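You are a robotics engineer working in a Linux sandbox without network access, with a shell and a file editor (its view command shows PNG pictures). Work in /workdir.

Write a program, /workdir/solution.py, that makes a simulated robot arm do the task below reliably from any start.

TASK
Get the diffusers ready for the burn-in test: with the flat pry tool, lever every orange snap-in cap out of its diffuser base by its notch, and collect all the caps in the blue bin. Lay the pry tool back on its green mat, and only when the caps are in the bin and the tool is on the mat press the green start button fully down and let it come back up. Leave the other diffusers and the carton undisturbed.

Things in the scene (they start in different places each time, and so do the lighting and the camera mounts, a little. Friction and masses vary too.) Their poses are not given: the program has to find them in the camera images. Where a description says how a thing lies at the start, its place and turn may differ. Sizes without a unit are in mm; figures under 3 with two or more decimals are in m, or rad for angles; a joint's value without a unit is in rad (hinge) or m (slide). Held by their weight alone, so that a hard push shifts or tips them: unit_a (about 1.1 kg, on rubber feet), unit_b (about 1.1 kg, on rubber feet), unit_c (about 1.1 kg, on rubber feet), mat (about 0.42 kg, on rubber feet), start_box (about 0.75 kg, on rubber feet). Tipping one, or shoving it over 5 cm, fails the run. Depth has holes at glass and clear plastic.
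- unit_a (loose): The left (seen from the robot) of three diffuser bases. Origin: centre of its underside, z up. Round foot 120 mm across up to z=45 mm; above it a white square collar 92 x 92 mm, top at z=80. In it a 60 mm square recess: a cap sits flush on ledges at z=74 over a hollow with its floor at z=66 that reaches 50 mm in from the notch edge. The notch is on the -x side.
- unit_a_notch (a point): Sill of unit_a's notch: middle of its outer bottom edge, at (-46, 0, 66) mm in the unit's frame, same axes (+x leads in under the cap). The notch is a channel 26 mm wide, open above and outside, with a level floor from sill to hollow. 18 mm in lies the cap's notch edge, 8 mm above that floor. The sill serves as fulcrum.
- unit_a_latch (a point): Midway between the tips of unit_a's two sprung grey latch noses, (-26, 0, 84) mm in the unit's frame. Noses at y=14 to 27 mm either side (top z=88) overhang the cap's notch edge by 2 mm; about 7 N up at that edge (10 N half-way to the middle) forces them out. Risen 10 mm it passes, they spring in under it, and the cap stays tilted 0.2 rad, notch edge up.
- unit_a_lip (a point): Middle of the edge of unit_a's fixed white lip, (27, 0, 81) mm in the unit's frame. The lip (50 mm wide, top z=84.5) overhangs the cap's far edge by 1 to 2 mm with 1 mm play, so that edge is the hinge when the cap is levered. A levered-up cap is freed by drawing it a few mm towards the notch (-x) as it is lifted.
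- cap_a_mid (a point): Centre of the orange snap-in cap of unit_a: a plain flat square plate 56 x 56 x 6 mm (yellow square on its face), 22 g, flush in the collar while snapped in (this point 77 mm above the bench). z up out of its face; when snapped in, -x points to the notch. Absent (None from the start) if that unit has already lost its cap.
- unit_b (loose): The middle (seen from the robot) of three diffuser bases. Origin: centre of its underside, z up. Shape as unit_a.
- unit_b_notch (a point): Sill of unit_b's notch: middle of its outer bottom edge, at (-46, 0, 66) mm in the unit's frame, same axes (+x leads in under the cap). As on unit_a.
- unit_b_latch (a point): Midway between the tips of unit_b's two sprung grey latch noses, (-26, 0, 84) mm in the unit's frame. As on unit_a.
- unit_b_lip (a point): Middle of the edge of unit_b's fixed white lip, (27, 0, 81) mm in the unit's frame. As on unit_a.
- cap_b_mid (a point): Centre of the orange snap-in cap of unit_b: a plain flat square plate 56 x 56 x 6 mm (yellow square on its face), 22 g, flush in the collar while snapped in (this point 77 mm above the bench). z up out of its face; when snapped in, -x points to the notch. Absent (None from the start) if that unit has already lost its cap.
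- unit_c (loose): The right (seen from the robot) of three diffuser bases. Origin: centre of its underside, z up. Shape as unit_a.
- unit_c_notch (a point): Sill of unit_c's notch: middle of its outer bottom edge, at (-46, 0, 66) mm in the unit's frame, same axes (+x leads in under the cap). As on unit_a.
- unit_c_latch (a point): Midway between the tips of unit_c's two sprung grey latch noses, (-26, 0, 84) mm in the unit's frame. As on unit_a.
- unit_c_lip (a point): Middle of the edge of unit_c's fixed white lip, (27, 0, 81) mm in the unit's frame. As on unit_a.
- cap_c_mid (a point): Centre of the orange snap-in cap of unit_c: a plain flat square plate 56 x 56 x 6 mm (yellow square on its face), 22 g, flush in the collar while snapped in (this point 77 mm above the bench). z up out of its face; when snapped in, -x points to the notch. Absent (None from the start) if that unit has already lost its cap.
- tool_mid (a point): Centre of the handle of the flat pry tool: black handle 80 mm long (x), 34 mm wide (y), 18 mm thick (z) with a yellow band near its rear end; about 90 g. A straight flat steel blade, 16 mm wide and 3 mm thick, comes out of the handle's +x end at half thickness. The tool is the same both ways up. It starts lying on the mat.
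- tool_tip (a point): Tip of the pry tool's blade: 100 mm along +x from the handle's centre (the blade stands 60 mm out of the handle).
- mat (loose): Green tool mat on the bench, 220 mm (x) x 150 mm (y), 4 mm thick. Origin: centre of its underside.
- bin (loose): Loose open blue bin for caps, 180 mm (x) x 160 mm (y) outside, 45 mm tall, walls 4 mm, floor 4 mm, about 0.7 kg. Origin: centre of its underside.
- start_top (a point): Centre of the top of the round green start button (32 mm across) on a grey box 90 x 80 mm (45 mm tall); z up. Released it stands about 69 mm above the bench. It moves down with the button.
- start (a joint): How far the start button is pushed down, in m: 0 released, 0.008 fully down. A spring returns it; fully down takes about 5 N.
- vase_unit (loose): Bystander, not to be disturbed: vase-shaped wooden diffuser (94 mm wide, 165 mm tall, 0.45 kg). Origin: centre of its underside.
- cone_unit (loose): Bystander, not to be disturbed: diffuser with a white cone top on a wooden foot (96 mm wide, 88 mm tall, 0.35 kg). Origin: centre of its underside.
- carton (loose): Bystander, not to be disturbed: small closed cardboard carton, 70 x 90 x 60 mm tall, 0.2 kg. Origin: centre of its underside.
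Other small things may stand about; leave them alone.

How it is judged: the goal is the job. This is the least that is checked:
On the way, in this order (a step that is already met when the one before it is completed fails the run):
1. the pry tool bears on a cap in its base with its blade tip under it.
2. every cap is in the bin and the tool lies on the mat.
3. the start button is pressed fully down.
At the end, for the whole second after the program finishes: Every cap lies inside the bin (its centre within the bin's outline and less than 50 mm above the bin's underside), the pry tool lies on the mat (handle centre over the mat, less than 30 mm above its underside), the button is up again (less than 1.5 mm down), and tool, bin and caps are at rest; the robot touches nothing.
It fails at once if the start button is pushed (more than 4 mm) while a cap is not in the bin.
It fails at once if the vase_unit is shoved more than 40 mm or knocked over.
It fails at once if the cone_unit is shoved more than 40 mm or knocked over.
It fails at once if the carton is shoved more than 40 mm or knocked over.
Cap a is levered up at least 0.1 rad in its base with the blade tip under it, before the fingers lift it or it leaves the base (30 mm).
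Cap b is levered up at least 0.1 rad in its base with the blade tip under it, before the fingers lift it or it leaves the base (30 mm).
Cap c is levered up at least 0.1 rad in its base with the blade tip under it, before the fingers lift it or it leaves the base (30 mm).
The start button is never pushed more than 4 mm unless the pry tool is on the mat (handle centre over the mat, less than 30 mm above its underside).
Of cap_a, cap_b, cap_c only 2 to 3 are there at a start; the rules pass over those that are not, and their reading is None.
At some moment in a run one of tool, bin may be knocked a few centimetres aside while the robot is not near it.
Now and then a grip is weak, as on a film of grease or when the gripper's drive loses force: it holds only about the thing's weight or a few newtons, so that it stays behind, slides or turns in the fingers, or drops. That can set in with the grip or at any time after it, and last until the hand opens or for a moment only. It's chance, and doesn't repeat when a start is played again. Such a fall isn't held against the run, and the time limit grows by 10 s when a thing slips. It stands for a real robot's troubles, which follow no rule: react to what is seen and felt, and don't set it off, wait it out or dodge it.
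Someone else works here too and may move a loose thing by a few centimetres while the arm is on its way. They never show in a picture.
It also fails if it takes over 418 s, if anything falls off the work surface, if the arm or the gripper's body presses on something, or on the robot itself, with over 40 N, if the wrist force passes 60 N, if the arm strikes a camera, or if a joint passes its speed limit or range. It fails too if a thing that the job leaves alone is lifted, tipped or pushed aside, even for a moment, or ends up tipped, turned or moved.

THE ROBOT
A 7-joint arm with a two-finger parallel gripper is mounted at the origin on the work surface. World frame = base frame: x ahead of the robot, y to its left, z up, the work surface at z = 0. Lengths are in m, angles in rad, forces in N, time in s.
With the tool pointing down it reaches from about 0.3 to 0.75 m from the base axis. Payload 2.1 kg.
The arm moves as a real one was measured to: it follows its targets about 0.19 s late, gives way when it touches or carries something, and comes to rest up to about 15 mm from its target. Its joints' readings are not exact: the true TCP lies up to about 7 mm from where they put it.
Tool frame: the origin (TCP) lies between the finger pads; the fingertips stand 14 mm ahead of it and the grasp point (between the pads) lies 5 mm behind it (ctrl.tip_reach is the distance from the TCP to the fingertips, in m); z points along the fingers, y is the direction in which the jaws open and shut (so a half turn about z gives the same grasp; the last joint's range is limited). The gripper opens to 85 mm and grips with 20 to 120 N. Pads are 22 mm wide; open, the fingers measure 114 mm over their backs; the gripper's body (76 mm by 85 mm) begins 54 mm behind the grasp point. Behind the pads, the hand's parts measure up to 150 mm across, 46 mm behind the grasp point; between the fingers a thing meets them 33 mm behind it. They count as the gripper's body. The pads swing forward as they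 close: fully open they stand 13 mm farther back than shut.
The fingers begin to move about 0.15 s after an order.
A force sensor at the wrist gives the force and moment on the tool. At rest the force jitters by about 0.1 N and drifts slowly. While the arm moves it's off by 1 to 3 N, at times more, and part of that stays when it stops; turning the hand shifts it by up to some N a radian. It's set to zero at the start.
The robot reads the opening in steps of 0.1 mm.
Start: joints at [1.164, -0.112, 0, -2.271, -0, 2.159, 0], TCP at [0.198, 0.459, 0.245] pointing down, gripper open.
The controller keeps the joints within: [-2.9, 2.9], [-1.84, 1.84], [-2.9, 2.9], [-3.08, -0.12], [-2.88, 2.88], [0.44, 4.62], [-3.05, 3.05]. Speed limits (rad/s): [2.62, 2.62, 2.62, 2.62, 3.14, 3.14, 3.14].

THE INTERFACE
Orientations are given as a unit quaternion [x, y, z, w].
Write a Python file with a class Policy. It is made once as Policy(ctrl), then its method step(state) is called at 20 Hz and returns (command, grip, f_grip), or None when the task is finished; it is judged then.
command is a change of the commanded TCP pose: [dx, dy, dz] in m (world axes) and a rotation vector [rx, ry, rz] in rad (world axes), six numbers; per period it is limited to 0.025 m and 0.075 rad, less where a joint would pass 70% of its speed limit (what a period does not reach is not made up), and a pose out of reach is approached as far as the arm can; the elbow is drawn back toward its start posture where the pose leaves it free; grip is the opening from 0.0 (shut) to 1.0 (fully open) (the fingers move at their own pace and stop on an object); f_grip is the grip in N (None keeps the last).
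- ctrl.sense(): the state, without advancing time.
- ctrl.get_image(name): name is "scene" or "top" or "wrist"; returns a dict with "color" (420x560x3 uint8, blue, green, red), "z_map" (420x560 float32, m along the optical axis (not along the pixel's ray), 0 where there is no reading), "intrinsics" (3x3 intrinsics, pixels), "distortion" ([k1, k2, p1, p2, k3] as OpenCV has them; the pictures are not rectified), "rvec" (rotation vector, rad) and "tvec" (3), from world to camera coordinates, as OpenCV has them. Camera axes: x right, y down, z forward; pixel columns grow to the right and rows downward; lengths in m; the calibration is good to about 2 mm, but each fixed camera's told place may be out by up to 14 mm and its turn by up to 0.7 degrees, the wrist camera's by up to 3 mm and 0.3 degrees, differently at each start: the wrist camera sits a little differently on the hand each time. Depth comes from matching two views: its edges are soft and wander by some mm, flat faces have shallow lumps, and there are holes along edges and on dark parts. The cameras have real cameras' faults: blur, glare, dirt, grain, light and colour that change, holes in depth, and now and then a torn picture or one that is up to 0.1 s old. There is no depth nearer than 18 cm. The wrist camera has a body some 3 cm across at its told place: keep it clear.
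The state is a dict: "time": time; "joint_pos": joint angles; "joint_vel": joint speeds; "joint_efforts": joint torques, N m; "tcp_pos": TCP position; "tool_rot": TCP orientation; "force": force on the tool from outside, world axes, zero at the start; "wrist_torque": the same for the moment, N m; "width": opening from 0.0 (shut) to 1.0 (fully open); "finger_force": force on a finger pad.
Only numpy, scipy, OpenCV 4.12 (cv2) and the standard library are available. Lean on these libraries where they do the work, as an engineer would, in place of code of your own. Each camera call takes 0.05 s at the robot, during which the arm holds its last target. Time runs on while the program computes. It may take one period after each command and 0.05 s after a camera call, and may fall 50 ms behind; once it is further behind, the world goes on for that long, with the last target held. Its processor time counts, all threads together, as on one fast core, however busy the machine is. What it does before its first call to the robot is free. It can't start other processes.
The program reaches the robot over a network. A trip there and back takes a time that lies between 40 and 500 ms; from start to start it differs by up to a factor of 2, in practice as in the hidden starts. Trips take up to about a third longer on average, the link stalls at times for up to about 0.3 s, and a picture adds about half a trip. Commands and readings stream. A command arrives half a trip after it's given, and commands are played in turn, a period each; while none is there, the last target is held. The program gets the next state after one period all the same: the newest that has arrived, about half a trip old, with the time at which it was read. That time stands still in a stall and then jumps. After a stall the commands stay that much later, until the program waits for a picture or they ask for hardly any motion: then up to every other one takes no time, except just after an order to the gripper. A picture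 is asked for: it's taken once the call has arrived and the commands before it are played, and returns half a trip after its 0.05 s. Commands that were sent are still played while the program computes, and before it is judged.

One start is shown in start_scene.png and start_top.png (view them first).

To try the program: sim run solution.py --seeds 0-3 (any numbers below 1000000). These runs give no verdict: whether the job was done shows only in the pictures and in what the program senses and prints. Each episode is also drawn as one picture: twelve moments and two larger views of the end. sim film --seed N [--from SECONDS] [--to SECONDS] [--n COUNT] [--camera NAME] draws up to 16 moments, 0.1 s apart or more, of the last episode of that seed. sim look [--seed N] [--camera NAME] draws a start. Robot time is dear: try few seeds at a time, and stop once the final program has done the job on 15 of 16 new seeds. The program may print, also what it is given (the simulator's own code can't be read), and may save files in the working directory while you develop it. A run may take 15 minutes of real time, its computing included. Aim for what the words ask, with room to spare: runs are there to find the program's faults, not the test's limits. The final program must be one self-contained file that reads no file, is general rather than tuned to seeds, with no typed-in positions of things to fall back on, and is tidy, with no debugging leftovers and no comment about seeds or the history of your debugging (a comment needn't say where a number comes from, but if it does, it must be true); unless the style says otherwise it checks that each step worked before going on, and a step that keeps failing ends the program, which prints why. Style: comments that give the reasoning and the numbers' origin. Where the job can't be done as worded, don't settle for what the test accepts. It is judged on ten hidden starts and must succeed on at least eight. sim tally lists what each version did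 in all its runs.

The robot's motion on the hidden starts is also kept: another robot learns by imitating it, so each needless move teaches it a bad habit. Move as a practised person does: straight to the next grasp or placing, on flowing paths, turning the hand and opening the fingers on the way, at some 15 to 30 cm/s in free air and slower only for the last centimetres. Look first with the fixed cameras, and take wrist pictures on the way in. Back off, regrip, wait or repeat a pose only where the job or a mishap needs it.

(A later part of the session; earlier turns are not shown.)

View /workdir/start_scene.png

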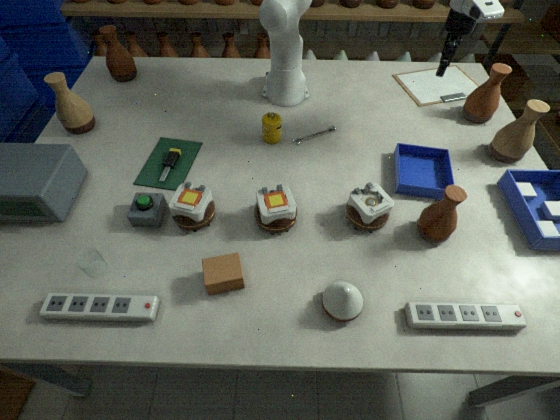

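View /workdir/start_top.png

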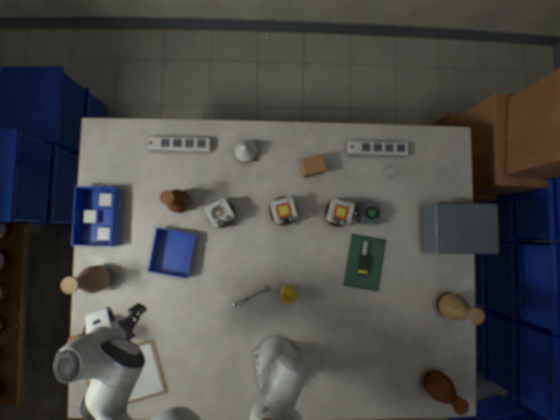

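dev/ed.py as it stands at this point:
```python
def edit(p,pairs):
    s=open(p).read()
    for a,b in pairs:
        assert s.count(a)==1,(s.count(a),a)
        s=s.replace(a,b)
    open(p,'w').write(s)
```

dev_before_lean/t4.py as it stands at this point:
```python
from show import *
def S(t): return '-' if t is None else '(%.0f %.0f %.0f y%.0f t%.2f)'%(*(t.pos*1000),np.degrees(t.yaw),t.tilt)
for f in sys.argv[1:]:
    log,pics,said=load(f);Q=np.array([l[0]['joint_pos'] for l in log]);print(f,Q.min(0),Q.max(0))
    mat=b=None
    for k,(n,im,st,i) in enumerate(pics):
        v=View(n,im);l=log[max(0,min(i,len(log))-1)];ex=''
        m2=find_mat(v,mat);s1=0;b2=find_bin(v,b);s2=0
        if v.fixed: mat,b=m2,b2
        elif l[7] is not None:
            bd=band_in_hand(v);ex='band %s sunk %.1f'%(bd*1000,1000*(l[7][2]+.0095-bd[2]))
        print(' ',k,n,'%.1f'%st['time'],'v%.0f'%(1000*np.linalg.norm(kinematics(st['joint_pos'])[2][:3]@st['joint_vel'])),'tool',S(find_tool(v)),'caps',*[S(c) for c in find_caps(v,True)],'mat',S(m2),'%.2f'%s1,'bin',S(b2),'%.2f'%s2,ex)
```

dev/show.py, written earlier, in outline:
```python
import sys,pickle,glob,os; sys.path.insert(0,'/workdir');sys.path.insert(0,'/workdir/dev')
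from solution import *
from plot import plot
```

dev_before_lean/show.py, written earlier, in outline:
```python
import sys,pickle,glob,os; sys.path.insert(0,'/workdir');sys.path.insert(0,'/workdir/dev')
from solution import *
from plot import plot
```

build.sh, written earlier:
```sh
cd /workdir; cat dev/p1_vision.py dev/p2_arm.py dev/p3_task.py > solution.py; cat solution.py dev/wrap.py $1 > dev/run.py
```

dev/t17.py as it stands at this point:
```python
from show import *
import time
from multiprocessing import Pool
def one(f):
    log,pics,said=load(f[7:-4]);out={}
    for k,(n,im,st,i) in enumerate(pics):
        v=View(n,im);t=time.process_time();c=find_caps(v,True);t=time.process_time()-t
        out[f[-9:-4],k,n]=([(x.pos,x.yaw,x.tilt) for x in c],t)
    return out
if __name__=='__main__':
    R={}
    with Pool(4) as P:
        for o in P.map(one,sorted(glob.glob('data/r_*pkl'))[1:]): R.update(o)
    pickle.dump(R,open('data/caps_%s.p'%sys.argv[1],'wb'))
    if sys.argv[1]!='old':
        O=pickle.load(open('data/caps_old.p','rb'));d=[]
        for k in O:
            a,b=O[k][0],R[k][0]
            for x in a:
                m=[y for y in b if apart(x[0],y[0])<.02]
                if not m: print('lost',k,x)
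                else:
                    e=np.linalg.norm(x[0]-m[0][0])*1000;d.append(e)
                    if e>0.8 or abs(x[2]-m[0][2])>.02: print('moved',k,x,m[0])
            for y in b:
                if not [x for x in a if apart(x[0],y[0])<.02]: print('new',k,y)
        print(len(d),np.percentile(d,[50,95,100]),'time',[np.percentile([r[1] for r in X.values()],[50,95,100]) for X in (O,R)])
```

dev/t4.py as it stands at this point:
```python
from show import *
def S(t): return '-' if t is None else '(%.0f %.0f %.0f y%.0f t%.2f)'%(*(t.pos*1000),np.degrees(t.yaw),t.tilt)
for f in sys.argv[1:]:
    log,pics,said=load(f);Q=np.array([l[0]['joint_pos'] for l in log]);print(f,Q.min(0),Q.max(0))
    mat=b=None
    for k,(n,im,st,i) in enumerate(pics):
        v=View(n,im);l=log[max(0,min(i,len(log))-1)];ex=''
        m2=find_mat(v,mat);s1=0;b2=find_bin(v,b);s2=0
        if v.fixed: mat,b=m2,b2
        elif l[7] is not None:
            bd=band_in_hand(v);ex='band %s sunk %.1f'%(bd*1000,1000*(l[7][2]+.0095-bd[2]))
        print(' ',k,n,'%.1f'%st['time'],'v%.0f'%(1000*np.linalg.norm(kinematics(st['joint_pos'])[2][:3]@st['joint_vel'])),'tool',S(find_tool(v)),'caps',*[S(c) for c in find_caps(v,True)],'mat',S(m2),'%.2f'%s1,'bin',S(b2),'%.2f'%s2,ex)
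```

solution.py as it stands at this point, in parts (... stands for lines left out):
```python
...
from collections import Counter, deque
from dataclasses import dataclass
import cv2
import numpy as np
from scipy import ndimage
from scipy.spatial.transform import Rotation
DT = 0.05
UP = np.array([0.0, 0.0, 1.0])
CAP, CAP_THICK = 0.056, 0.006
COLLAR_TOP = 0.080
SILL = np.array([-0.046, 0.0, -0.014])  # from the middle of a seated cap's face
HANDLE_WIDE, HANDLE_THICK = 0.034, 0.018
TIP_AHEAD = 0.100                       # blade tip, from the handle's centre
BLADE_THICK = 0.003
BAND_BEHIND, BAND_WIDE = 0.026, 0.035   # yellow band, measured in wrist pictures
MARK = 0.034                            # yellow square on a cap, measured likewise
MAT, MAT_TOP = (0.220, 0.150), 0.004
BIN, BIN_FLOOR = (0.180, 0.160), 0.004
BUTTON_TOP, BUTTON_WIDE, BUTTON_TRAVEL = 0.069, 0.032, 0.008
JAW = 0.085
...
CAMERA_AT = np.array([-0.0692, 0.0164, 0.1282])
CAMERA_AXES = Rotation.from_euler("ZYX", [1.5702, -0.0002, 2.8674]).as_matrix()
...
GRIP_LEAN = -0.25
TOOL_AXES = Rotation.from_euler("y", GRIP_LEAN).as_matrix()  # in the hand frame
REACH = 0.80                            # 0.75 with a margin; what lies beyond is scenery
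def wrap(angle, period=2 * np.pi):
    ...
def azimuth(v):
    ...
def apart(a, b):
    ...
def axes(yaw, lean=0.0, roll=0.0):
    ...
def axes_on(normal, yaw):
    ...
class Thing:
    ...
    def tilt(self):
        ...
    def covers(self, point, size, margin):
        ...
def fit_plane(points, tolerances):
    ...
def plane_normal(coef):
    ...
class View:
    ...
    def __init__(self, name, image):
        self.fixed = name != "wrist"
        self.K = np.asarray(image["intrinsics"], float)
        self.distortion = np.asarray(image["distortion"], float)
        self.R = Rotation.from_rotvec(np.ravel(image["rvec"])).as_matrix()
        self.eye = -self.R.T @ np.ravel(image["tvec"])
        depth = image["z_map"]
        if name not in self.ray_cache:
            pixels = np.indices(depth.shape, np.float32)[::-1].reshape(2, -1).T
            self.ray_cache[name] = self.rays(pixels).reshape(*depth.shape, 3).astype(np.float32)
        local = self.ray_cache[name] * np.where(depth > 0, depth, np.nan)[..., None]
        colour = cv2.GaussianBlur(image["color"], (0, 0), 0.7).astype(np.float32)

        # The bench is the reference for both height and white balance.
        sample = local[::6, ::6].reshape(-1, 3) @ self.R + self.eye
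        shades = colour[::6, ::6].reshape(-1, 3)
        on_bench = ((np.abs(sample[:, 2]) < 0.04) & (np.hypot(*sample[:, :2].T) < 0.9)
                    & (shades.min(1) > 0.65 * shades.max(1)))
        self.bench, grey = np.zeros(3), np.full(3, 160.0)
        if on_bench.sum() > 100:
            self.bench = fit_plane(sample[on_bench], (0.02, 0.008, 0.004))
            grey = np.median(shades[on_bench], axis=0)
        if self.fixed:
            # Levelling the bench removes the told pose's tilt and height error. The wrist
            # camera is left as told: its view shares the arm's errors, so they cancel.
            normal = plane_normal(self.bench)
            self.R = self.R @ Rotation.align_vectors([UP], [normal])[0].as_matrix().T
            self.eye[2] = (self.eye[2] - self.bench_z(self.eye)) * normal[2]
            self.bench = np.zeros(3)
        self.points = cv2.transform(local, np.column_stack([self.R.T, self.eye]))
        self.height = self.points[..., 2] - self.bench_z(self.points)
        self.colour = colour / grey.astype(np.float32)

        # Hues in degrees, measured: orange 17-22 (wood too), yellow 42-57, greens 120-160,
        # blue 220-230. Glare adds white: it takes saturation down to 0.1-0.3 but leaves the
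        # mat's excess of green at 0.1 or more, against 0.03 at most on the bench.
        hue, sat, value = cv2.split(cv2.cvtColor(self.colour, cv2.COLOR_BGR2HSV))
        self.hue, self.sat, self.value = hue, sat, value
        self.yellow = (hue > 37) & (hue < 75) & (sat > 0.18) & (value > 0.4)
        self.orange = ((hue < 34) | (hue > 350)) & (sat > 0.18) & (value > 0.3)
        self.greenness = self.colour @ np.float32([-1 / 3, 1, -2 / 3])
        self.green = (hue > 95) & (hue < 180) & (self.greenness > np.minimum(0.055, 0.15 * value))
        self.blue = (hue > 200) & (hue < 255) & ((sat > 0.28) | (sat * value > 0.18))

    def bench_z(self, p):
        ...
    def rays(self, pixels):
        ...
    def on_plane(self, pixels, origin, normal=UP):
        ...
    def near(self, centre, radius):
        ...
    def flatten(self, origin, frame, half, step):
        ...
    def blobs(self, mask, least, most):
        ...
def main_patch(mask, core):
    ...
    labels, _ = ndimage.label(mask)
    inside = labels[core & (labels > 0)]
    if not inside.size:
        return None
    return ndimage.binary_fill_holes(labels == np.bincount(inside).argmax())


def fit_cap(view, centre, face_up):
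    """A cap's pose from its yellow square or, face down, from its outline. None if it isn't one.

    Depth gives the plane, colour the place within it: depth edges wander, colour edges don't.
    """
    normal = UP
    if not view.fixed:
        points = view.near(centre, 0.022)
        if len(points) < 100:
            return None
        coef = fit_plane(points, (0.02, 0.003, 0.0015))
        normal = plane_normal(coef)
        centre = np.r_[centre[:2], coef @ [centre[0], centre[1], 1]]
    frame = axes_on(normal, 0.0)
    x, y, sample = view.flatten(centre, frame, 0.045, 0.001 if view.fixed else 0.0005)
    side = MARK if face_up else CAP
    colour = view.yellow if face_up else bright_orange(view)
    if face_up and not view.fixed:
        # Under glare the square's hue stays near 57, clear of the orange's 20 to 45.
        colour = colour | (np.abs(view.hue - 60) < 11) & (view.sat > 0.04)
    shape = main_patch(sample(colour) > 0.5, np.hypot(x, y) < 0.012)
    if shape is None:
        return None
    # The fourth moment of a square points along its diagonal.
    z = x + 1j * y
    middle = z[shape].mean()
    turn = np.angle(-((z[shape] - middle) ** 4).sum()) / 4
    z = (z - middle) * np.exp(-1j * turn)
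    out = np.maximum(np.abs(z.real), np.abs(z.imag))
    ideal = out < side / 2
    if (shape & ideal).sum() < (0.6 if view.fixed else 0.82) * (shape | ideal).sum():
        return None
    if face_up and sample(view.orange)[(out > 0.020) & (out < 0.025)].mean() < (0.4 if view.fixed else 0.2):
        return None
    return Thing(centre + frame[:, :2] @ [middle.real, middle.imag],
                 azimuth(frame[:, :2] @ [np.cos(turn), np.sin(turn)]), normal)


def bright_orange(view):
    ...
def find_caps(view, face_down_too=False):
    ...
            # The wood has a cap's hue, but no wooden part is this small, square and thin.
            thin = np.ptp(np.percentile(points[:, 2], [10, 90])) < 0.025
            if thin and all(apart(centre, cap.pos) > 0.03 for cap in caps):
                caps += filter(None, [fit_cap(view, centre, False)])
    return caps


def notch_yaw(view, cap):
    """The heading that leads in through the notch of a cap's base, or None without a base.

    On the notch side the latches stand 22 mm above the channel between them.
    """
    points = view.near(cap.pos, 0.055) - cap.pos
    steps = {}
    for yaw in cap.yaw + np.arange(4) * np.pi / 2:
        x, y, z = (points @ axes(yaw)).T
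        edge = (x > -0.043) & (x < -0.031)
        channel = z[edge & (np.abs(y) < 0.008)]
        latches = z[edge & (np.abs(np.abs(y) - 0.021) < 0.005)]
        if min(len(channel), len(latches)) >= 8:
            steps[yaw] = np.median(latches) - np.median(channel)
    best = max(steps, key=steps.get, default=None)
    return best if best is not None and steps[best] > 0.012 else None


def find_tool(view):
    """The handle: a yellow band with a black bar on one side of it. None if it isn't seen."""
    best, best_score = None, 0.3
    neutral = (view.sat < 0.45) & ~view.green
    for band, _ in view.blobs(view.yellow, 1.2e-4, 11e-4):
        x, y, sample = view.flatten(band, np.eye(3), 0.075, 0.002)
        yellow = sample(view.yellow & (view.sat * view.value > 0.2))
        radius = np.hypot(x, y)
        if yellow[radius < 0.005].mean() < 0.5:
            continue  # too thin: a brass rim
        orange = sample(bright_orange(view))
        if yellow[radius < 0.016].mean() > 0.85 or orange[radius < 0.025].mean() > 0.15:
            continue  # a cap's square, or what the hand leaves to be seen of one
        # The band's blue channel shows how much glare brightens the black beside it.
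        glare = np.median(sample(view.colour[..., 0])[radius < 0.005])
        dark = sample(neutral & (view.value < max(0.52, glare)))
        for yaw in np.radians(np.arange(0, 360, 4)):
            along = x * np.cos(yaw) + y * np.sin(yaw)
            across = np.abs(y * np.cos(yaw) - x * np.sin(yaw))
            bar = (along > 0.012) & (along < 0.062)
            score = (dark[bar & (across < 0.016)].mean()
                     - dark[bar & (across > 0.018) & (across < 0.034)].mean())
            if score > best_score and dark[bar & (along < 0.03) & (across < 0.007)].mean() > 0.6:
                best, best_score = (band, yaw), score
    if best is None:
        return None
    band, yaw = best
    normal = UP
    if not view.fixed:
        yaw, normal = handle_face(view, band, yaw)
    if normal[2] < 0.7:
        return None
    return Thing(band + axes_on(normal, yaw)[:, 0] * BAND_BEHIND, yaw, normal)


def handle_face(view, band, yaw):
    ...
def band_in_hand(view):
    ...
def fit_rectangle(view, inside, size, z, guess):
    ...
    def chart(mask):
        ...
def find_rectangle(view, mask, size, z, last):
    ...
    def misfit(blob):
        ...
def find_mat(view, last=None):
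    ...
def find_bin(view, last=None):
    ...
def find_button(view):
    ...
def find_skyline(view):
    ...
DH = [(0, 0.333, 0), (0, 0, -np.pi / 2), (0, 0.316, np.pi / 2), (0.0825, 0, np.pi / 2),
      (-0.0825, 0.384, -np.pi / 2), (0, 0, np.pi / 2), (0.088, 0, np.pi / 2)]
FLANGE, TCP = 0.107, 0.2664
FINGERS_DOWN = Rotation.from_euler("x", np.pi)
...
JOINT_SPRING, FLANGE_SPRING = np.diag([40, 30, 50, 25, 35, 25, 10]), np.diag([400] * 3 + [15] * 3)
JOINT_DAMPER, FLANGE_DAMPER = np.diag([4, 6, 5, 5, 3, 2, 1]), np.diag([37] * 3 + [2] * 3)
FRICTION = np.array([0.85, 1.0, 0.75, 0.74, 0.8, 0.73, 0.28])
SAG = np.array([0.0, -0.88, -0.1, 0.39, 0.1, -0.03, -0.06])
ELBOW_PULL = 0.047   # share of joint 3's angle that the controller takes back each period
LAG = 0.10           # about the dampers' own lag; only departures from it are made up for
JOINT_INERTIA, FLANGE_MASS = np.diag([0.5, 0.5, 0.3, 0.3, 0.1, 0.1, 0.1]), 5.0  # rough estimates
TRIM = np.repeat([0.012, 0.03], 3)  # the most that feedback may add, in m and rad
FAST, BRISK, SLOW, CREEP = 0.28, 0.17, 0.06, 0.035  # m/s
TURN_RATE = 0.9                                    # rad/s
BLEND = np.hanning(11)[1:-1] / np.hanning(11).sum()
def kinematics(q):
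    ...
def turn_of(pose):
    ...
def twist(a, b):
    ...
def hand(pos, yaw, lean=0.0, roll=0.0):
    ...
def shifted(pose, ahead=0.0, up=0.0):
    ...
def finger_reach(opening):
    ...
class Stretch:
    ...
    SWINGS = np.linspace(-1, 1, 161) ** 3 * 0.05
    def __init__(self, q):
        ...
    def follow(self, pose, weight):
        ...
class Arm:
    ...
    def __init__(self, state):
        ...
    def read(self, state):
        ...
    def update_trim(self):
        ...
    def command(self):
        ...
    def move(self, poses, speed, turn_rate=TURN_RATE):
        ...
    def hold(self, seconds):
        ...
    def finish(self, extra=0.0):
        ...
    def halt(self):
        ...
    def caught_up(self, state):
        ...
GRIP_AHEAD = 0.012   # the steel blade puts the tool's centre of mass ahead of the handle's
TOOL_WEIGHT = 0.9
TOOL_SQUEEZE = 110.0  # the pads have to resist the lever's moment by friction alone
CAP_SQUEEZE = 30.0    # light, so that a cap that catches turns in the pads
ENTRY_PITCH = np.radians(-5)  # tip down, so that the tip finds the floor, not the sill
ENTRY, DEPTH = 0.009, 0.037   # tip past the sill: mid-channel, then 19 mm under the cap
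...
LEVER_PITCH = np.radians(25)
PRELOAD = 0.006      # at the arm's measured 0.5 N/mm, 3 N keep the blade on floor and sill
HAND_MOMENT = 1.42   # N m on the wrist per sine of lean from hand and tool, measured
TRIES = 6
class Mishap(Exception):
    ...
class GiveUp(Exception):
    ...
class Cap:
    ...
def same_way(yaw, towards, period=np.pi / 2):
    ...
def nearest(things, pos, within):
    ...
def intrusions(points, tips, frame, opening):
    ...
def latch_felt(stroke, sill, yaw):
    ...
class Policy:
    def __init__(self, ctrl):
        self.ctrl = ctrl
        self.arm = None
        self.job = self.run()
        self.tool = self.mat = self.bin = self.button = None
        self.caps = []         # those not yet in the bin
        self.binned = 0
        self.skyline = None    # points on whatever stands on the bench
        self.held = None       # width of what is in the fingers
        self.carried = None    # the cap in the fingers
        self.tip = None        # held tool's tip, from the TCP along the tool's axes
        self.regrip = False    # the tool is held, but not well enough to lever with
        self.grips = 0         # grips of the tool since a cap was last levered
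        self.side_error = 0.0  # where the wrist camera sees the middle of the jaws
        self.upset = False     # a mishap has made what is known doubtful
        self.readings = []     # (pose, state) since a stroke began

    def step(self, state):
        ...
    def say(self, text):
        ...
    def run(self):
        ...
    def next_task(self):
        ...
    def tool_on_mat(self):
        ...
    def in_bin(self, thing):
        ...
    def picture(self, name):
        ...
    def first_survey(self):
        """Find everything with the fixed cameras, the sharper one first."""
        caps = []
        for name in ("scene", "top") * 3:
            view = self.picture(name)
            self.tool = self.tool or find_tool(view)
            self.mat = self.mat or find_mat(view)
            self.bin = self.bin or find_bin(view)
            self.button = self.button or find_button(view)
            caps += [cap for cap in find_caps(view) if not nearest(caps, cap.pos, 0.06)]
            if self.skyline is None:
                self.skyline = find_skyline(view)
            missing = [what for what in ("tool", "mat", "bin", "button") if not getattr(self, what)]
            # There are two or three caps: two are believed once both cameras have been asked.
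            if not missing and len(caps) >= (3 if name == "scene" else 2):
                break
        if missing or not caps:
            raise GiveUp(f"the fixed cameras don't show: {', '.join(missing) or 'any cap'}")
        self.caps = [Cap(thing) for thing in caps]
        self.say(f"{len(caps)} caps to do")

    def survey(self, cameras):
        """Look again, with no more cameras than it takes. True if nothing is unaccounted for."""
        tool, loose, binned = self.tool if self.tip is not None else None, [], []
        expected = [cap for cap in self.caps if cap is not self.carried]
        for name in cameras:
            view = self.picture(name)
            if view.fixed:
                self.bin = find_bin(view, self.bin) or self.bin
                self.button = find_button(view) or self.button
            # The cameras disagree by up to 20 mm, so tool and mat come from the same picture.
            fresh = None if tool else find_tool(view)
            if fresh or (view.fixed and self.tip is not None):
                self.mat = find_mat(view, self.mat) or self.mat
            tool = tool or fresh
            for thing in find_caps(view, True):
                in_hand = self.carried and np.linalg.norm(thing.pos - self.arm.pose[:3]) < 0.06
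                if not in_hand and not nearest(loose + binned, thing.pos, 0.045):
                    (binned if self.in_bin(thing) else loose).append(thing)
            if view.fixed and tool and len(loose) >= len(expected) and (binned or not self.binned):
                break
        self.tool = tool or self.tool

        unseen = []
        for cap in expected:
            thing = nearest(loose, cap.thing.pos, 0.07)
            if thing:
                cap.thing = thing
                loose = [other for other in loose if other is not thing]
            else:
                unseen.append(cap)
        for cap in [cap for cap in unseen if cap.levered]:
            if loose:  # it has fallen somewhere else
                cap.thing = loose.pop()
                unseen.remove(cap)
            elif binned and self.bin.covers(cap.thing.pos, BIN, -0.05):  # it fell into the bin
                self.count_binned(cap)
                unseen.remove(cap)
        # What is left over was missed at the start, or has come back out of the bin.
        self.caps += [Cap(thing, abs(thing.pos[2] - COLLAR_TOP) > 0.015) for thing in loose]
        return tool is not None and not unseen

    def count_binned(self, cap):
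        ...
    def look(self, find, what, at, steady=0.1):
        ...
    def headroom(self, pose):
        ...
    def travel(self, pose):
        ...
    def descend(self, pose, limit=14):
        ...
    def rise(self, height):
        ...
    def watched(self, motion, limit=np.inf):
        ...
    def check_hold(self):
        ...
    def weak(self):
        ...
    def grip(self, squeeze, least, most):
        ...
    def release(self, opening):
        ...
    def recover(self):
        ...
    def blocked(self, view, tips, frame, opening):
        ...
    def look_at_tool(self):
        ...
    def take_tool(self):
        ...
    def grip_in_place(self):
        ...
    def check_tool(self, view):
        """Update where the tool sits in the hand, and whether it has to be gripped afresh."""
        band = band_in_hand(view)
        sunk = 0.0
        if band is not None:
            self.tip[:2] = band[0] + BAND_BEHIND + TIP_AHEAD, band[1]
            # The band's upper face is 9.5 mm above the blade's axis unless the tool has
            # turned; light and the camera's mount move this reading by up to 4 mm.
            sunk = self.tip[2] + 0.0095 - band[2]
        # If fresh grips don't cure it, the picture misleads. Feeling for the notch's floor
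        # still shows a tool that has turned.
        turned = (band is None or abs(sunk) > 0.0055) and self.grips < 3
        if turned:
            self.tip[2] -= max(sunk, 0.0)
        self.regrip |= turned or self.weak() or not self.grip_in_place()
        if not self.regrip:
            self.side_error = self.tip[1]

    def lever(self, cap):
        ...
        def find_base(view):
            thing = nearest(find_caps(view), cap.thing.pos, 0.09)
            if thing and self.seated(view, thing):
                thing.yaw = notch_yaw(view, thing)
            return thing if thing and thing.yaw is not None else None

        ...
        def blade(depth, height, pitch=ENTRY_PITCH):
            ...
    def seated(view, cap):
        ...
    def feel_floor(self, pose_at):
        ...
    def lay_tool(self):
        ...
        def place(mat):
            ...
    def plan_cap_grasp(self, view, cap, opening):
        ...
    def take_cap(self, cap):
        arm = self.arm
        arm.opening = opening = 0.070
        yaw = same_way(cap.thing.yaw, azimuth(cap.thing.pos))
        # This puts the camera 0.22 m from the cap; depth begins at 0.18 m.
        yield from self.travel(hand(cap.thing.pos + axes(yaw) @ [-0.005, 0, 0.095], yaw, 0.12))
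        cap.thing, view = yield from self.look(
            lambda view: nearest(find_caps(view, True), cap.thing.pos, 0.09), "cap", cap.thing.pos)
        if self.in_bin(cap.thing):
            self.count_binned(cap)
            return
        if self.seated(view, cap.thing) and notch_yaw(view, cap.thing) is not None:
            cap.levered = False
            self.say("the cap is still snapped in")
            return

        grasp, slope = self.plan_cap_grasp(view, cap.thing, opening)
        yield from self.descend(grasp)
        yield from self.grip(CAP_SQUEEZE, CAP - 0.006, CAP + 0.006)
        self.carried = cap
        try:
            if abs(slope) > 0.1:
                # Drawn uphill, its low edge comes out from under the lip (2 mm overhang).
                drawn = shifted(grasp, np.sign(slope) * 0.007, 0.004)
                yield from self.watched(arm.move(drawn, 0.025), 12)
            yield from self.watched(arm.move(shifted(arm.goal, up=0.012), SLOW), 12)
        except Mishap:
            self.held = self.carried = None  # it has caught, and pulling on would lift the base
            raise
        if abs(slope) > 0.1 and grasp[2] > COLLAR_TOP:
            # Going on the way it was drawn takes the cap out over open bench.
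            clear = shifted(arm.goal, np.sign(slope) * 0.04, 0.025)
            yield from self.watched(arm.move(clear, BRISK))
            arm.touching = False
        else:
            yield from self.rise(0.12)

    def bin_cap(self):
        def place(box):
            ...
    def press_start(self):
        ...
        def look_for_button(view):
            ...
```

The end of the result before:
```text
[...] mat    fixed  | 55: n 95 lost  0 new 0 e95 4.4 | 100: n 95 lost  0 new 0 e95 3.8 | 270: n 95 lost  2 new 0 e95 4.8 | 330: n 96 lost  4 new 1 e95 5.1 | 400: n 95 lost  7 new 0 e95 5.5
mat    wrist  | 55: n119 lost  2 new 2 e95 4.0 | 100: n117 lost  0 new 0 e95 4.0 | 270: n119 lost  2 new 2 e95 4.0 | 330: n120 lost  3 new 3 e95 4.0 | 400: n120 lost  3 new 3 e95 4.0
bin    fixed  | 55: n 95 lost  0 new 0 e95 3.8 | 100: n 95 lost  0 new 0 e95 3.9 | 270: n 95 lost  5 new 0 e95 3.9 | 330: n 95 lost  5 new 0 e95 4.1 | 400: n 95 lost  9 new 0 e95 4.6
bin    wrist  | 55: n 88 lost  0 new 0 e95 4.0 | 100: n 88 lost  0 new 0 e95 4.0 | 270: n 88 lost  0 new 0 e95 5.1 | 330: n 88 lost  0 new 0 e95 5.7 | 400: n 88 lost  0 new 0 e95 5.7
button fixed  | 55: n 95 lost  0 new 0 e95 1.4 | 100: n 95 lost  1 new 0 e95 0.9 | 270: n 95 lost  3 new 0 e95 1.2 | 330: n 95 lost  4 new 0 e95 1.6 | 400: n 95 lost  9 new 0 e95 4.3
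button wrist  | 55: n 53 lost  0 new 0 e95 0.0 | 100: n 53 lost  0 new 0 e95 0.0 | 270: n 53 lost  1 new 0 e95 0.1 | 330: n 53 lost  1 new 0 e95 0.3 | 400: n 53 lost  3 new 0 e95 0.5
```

```bash
cd /workdir && python3 - <<'E'
import sys; sys.path.insert(0,'dev')
from ed import edit
p='dev/p1_vision.py'; s=open(p).read()
old=s[s.index('def fit_cap'):s.index('def notch_yaw')]
new='''def fit_square(view, centre, colour, side, rim=None):
    """The pose of a square of a colour, with a rim of another. None if there is no such square.

    Depth gives the plane, colour the place within it: depth edges wander, colour edges don't.
    """
    normal = UP
    if not view.fixed:
        points = view.near(centre, 0.022)
        if len(points) < 100:
            return None
        coef = fit_plane(points, (0.02, 0.003, 0.0015))
        normal = plane_normal(coef)
        centre = np.r_[centre[:2], coef @ [centre[0], centre[1], 1]]
    frame = axes_on(normal, 0.0)
    x, y, sample = view.flatten(centre, frame, 0.045, 0.001 if view.fixed else 0.0005)
    shape = main_patch(sample(colour) > 0.5, np.hypot(x, y) < 0.012)
    if shape is None:
        return None
    # The fourth moment of a square points along its diagonal.
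    z = x + 1j * y
    middle = z[shape].mean()
    turn = np.angle(-((z[shape] - middle) ** 4).sum()) / 4
    z = (z - middle) * np.exp(-1j * turn)
    out = np.maximum(np.abs(z.real), np.abs(z.imag)) - side / 2
    # The wrist camera sees the shape better, but glare may take much of the rim.
    overlap, share = (0.6, 0.4) if view.fixed else (0.82, 0.2)
    if (shape & (out < 0)).sum() < overlap * (shape | (out < 0)).sum():
        return None
    if rim is not None and sample(rim)[(out > 0.003) & (out < 0.008)].mean() < share:
        return None
    return Thing(centre + frame[:, :2] @ [middle.real, middle.imag],
                 azimuth(frame[:, :2] @ [np.cos(turn), np.sin(turn)]), normal)


def find_caps(view):
    """The caps, by the yellow square on their orange or, failing that, by their outline."""
    caps = []

    def new(place):
        return all(apart(place, cap.pos) > 0.025 for cap in caps)

    # Under glare the square keeps a hue near 57 long after its saturation has gone.
    pale = (np.abs(view.hue - 60) < 11) & (view.sat > 0.04) & (not view.fixed)
    # Where red is clipped both hues move towards 60, so the split between them must follow.
    for split in (37, 45, 53):
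        yellow = view.yellow & (view.hue > split)
        square = yellow | pale & (view.hue > split)
        rim = view.orange | view.yellow & view.clipped & ~yellow
        for centre, _ in view.blobs(yellow, 5e-4 if view.fixed else 2e-4, 22e-4):
            cap = new(centre) and fit_square(view, centre, square, MARK, rim)
            if cap and apart(cap.pos, centre) > 0.003:  # the plane was fitted off-centre
                cap = fit_square(view, cap.pos, square, MARK, rim)
            if cap and new(cap.pos):
                caps.append(cap)
        if not (yellow & view.clipped).any():
            break

    whole = view.bright_orange | (view.orange | view.yellow) & view.clipped
    for centre, points in view.blobs(whole, 18e-4, 48e-4):
        # The wood has a cap's hue, but no wooden part is this small, square and thin.
        if new(centre) and np.ptp(np.percentile(points[:, 2], [10, 90])) < 0.025:
            caps += filter(None, [fit_square(view, centre, whole, CAP)])
    return caps


'''
edit(p,[(old,new),
("sample(bright_orange(view))","sample(view.bright_orange)"),
('''        self.greenness =''','''        self.bright_orange = self.orange & (hue < 27) & (sat > 0.5) & (value > 0.55)
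        self.clipped = colour[..., 2] > 235  # red at the top of the sensor's range
        self.greenness ='''),
])
p='dev/p3_task.py'; s=open(p).read(); s=s.replace("find_caps(view, True)","find_caps(view)"); open(p,'w').write(s)
edit(p,[
('''            sunk = self.tip[2] + 0.0095 - band[2]
        # If fresh grips don't cure it, the picture misleads. Feeling for the notch's floor
        # still shows a tool that has turned.
        turned = (band is None or abs(sunk) > 0.0055) and self.grips < 3
        if turned:
''','''            sunk = self.tip[2] + 0.0095 - band[2] - self.band_error
        turned = band is None or abs(sunk) > 0.0055
        if turned and self.grips >= 3:
            # Fresh grips haven't cured it, so the picture misleads. Feeling for the notch's
            # floor will still show a tool that has turned.
            self.band_error += sunk
            turned = False
        if turned:
'''),
('''        self.upset = False     #''','''        self.band_error = 0.0  # how much too low it sees the held tool's band
        self.upset = False     #'''),
])
E
sed -i 's/find_caps(v,True)/find_caps(v)/' dev/t1[78].py dev/t4.py; sh dev/build.sh; python3 -m pyflakes solution.py; python3 dev/t4.py 19262 | head -14; python3 dev/t17.py new;  OMP_NUM_THREADS=1 OPENBLAS_NUM_THREADS=1 timeout 3000 python3 dev/t18.py
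cat > dev/t19.py <<'E'
from show import *
for f in sorted(glob.glob('data/r_*pkl'))[1:]:
    log,pics,said=load(f[7:-4]);o={}
    for n,im,st,i in pics[:12]:
        v=View(n,im);m=(np.abs(v.height)<.01)&(v.sat<.15)
        if m.sum()>1000:o.setdefault(n,[]).append(int(np.median(im['color'][m])))
    print(f[-9:-4],{k:(min(x),max(x)) for k,x in o.items()})
E
python3 dev/t19.py
```

```text
19262 [-0.4484 -0.1077 -0.2669 -2.4819 -0.0174  2.159  -0.1555] [ 1.164   0.4667  0.0457 -2.0753  0.3472  2.9536  1.2319]
  0 scene 0.3 v1 tool (349 419 19 y336 t0.00) caps (579 13 81 y-15 t0.00) (637 -193 82 y-25 t0.00) mat (358 423 4 y165 t0.00) 0.00 bin (454 -355 4 y12 t0.00) 0.00 
  1 top 0.8 v1 tool (345 420 15 y332 t0.00) caps (633 -191 79 y-25 t0.00) (575 16 81 y-12 t0.00) mat (359 427 4 y165 t0.00) 0.00 bin (450 -355 4 y12 t0.00) 0.00 
  2 wrist 3.6 v1 tool (355 410 23 y337 t0.01) caps mat (365 417 6 y165 t0.00) 0.00 bin - 0.00 
  3 wrist 8.5 v28 tool - caps mat - 0.00 bin - 0.00 
  4 scene 8.9 v1 tool (411 213 8 y0 t0.00) caps (581 13 83 y-17 t0.00) (636 -194 80 y-25 t0.00) mat (362 422 4 y165 t0.00) 0.00 bin (454 -355 4 y12 t0.00) 0.00 
  5 wrist 10.9 v3 tool (421 206 18 y11 t0.01) caps mat (368 412 5 y165 t0.00) 0.00 bin - 0.00 
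  6 wrist 15.8 v3 tool - caps (635 -206 81 y-25 t0.02) mat - 0.00 bin (423 -382 5 y12 t0.00) 0.00 band [-40.6581  -3.6149  -3.7077] sunk 3.4
  7 wrist 16.2 v1 tool - caps (635 -206 81 y-25 t0.01) mat - 0.00 bin (423 -382 5 y12 t0.00) 0.00 band [-40.6433  -3.633   -3.6119] sunk 3.3
  8 wrist 17.6 v4 tool - caps (637 -205 80 y-25 t0.02) mat - 0.00 bin (427 -381 4 y12 t0.00) 0.00 band [-40.5692  -3.5344  -3.7211] sunk 3.4
  9 wrist 18.0 v1 tool - caps (637 -205 80 y-25 t0.02) mat - 0.00 bin (427 -381 4 y12 t0.00) 0.00 band [-40.5591  -3.3486  -2.9225] sunk 2.6
  10 wrist 18.4 v0 tool - caps (637 -205 80 y-24 t0.02) mat - 0.00 bin (427 -381 4 y12 t0.00) 0.00 band [-40.5763  -3.6895  -4.265 ] sunk 4.0
  11 scene 18.7 v0 tool (490 -263 135 y260 t0.00) caps (579 13 81 y-17 t0.00) (637 -194 81 y-25 t0.00) mat (363 426 4 y165 t0.00) 0.00 bin (424 -369 4 y12 t0.00) 0.00 
  12 wrist 20.1 v3 tool - caps (635 -206 81 y-25 t0.01) mat - 0.00 bin (423 -382 5 y12 t0.00) 0.00 band [-40.6418  -3.6524  -3.6979] sunk 3.4
new ('20388', 1, 'top') (array([0.2928, 0.7296, 0.1899]), np.float64(-0.145128228407178), 0.0)
new ('20388', 14, 'wrist') (array([0.4519, 0.4226, 0.0938]), np.float64(-0.27924598875258005), 0.22890545375734275)
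lost ('29785', 7, 'wrist') (array([ 0.6119, -0.2185,  0.0897]), np.float64(-0.4313217762417411), 0.19116444605143787)
new ('_6897', 10, 'scene') (array([0.2999, 0.732 , 0.1903]), np.float64(-0.6571231076701388), 0.0)
new ('_6894', 6, 'wrist') (array([0.5509, 0.1778, 0.086 ]), np.float64(0.2541661646861126), 0.009984269605388838)
new ('_6894', 7, 'wrist') (array([0.5504, 0.178 , 0.0859]), np.float64(0.3046731336203725), 0.008664771129539563)
new ('13125', 3, 'wrist') (array([ 0.6036, -0.0239,  0.0861]), np.float64(0.14916999613860502), 0.011963583779881087)
new ('13125', 4, 'wrist') (array([ 0.6033, -0.0241,  0.0861]), np.float64(0.17396588666363255), 0.010535335680085772)
406 [0.     0.     0.6504] time [array([0.0081, 0.0167, 0.05  ]), array([0.0097, 0.0251, 0.0602])]
cap    fixed  | 55: n204 lost  4 new 3 e95 1.0 | 100: n204 lost  2 new 3 e95 0.8 | 270: n257 lost  5 new56 e95 2.3 | 330: n251 lost 10 new50 e95 3.9 | 400: n250 lost 35 new49 e95 6.6
cap    wrist  | 55: n241 lost  1 new 0 e95 0.2 | 100: n241 lost  1 new 0 e95 0.2 | 270: n242 lost 20 new 1 e95 0.7 | 330: n244 lost 43 new 3 e95 1.4 | 400: n243 lost 83 new 2 e95 2.2
tool   fixed  | 55: n 93 lost  0 new 1 e95 2.1 | 100: n 94 lost  1 new 2 e95 1.8 | 270: n 93 lost  1 new 1 e95 2.6 | 330: n 95 lost 13 new 3 e95 4.6 | 400: n 94 lost 17 new 2 e95 10.7
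tool   wrist  | 55: n 60 lost  0 new 0 e95 0.2 | 100: n 60 lost  0 new 0 e95 0.1 | 270: n 60 lost  0 new 0 e95 0.2 | 330: n 60 lost  0 new 0 e95 1.0 | 400: n 62 lost  4 new 2 e95 1.5
band   fixed 
band   wrist  | 55: n133 lost 10 new 0 e95 0.5 | 100: n133 lost  1 new 0 e95 0.3 | 270: n133 lost  0 new 0 e95 1.6 | 330: n133 lost  0 new 0 e95 4.4 | 400: n133 lost  4 new 0 e95 5.8
mat    fixed  | 55: n 95 lost  0 new 0 e95 4.2 | 100: n 95 lost  0 new 0 e95 4.1 | 270: n 95 lost  2 new 0 e95 4.8 | 330: n 96 lost  4 new 1 e95 5.1 | 400: n 95 lost  7 new 0 e95 5.5
mat    wrist  | 55: n119 lost  2 new 2 e95 4.0 | 100: n117 lost  0 new 0 e95 4.0 | 270: n119 lost  2 new 2 e95 4.0 | 330: n120 lost  3 new 3 e95 4.0 | 400: n120 lost  3 new 3 e95 4.0
bin    fixed  | 55: n 95 lost  0 new 0 e95 3.9 | 100: n 95 lost  0 new 0 e95 1.7 | 270: n 95 lost  5 new 0 e95 3.9 | 330: n 95 lost  5 new 0 e95 4.1 | 400: n 95 lost  9 new 0 e95 4.6
bin    wrist  | 55: n 88 lost  0 new 0 e95 4.0 | 100: n 88 lost  0 new 0 e95 4.0 | 270: n 88 lost  0 new 0 e95 5.1 | 330: n 88 lost  0 new 0 e95 5.7 | 400: n 88 lost  0 new 0 e95 5.7
button fixed  | 55: n 95 lost  0 new 0 e95 1.1 | 100: n 96 lost  1 new 1 e95 0.8 | 270: n 95 lost  3 new 0 e95 1.2 | 330: n 95 lost  4 new 0 e95 1.6 | 400: n 95 lost  9 new 0 e95 4.3
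button wrist  | 55: n 53 lost  0 new 0 e95 0.1 | 100: n 53 lost  0 new 0 e95 0.0 | 270: n 53 lost  1 new 0 e95 0.1 | 330: n 53 lost  1 new 0 e95 0.3 | 400: n 53 lost  3 new 0 e95 0.5
_8055 {'scene': (155, 155), 'top': (149, 149), 'wrist': (146, 215)}
_8054 {'scene': (168, 174), 'top': (131, 131), 'wrist': (197, 234)}
_8049 {'scene': (147, 151), 'top': (119, 119), 'wrist': (117, 185)}
_8051 {'scene': (148, 148), 'wrist': (165, 216)}
13689 {'scene': (137, 137), 'top': (152, 152), 'wrist': (160, 228)}
13686 {'scene': (142, 142), 'wrist': (122, 180)}
13687 {'scene': (153, 153), 'top': (136, 136), 'wrist': (181, 235)}
13690 {'scene': (204, 204), 'wrist': (218, 229)}
20388 {'scene': (142, 143), 'top': (231, 231), 'wrist': (184, 225)}
20389 {'scene': (158, 158), 'top': (158, 158), 'wrist': (107, 170)}
20386 {'scene': (144, 149), 'top': (172, 172), 'wrist': (191, 225)}
29785 {'scene': (166, 166), 'top': (126, 126), 'wrist': (213, 224)}
29788 {'scene': (144, 151), 'top': (172, 172), 'wrist': (183, 225)}
29781 {'scene': (161, 161), 'wrist': (180, 210)}
29787 {'scene': (145, 145), 'wrist': (209, 235)}
_6897 {'scene': (198, 200), 'top': (163, 163), 'wrist': (128, 205)}
_6892 {'scene': (166, 169), 'top': (126, 126), 'wrist': (175, 226)}
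_6893 {'scene': (136, 136), 'wrist': (176, 229)}
_6894 {'scene': (132, 132), 'wrist': (162, 213)}
13128 {'scene': (123, 125), 'top': (144, 144), 'wrist': (123, 201)}
13130 {'scene': (167, 167), 'wrist': (114, 172)}
13125 {'scene': (132, 132), 'wrist': (182, 208)}
13126 {'scene': (132, 132), 'wrist': (104, 154)}
19262 {'scene': (153, 159), 'top': (87, 87), 'wrist': (238, 254)}
19259 {'scene': (141, 148), 'top': (149, 149), 'wrist': (119, 153)}
19261 {'scene': (127, 127), 'top': (146, 146), 'wrist': (116, 187)}
19260 {'scene': (139, 140), 'wrist': (243, 252)}
```

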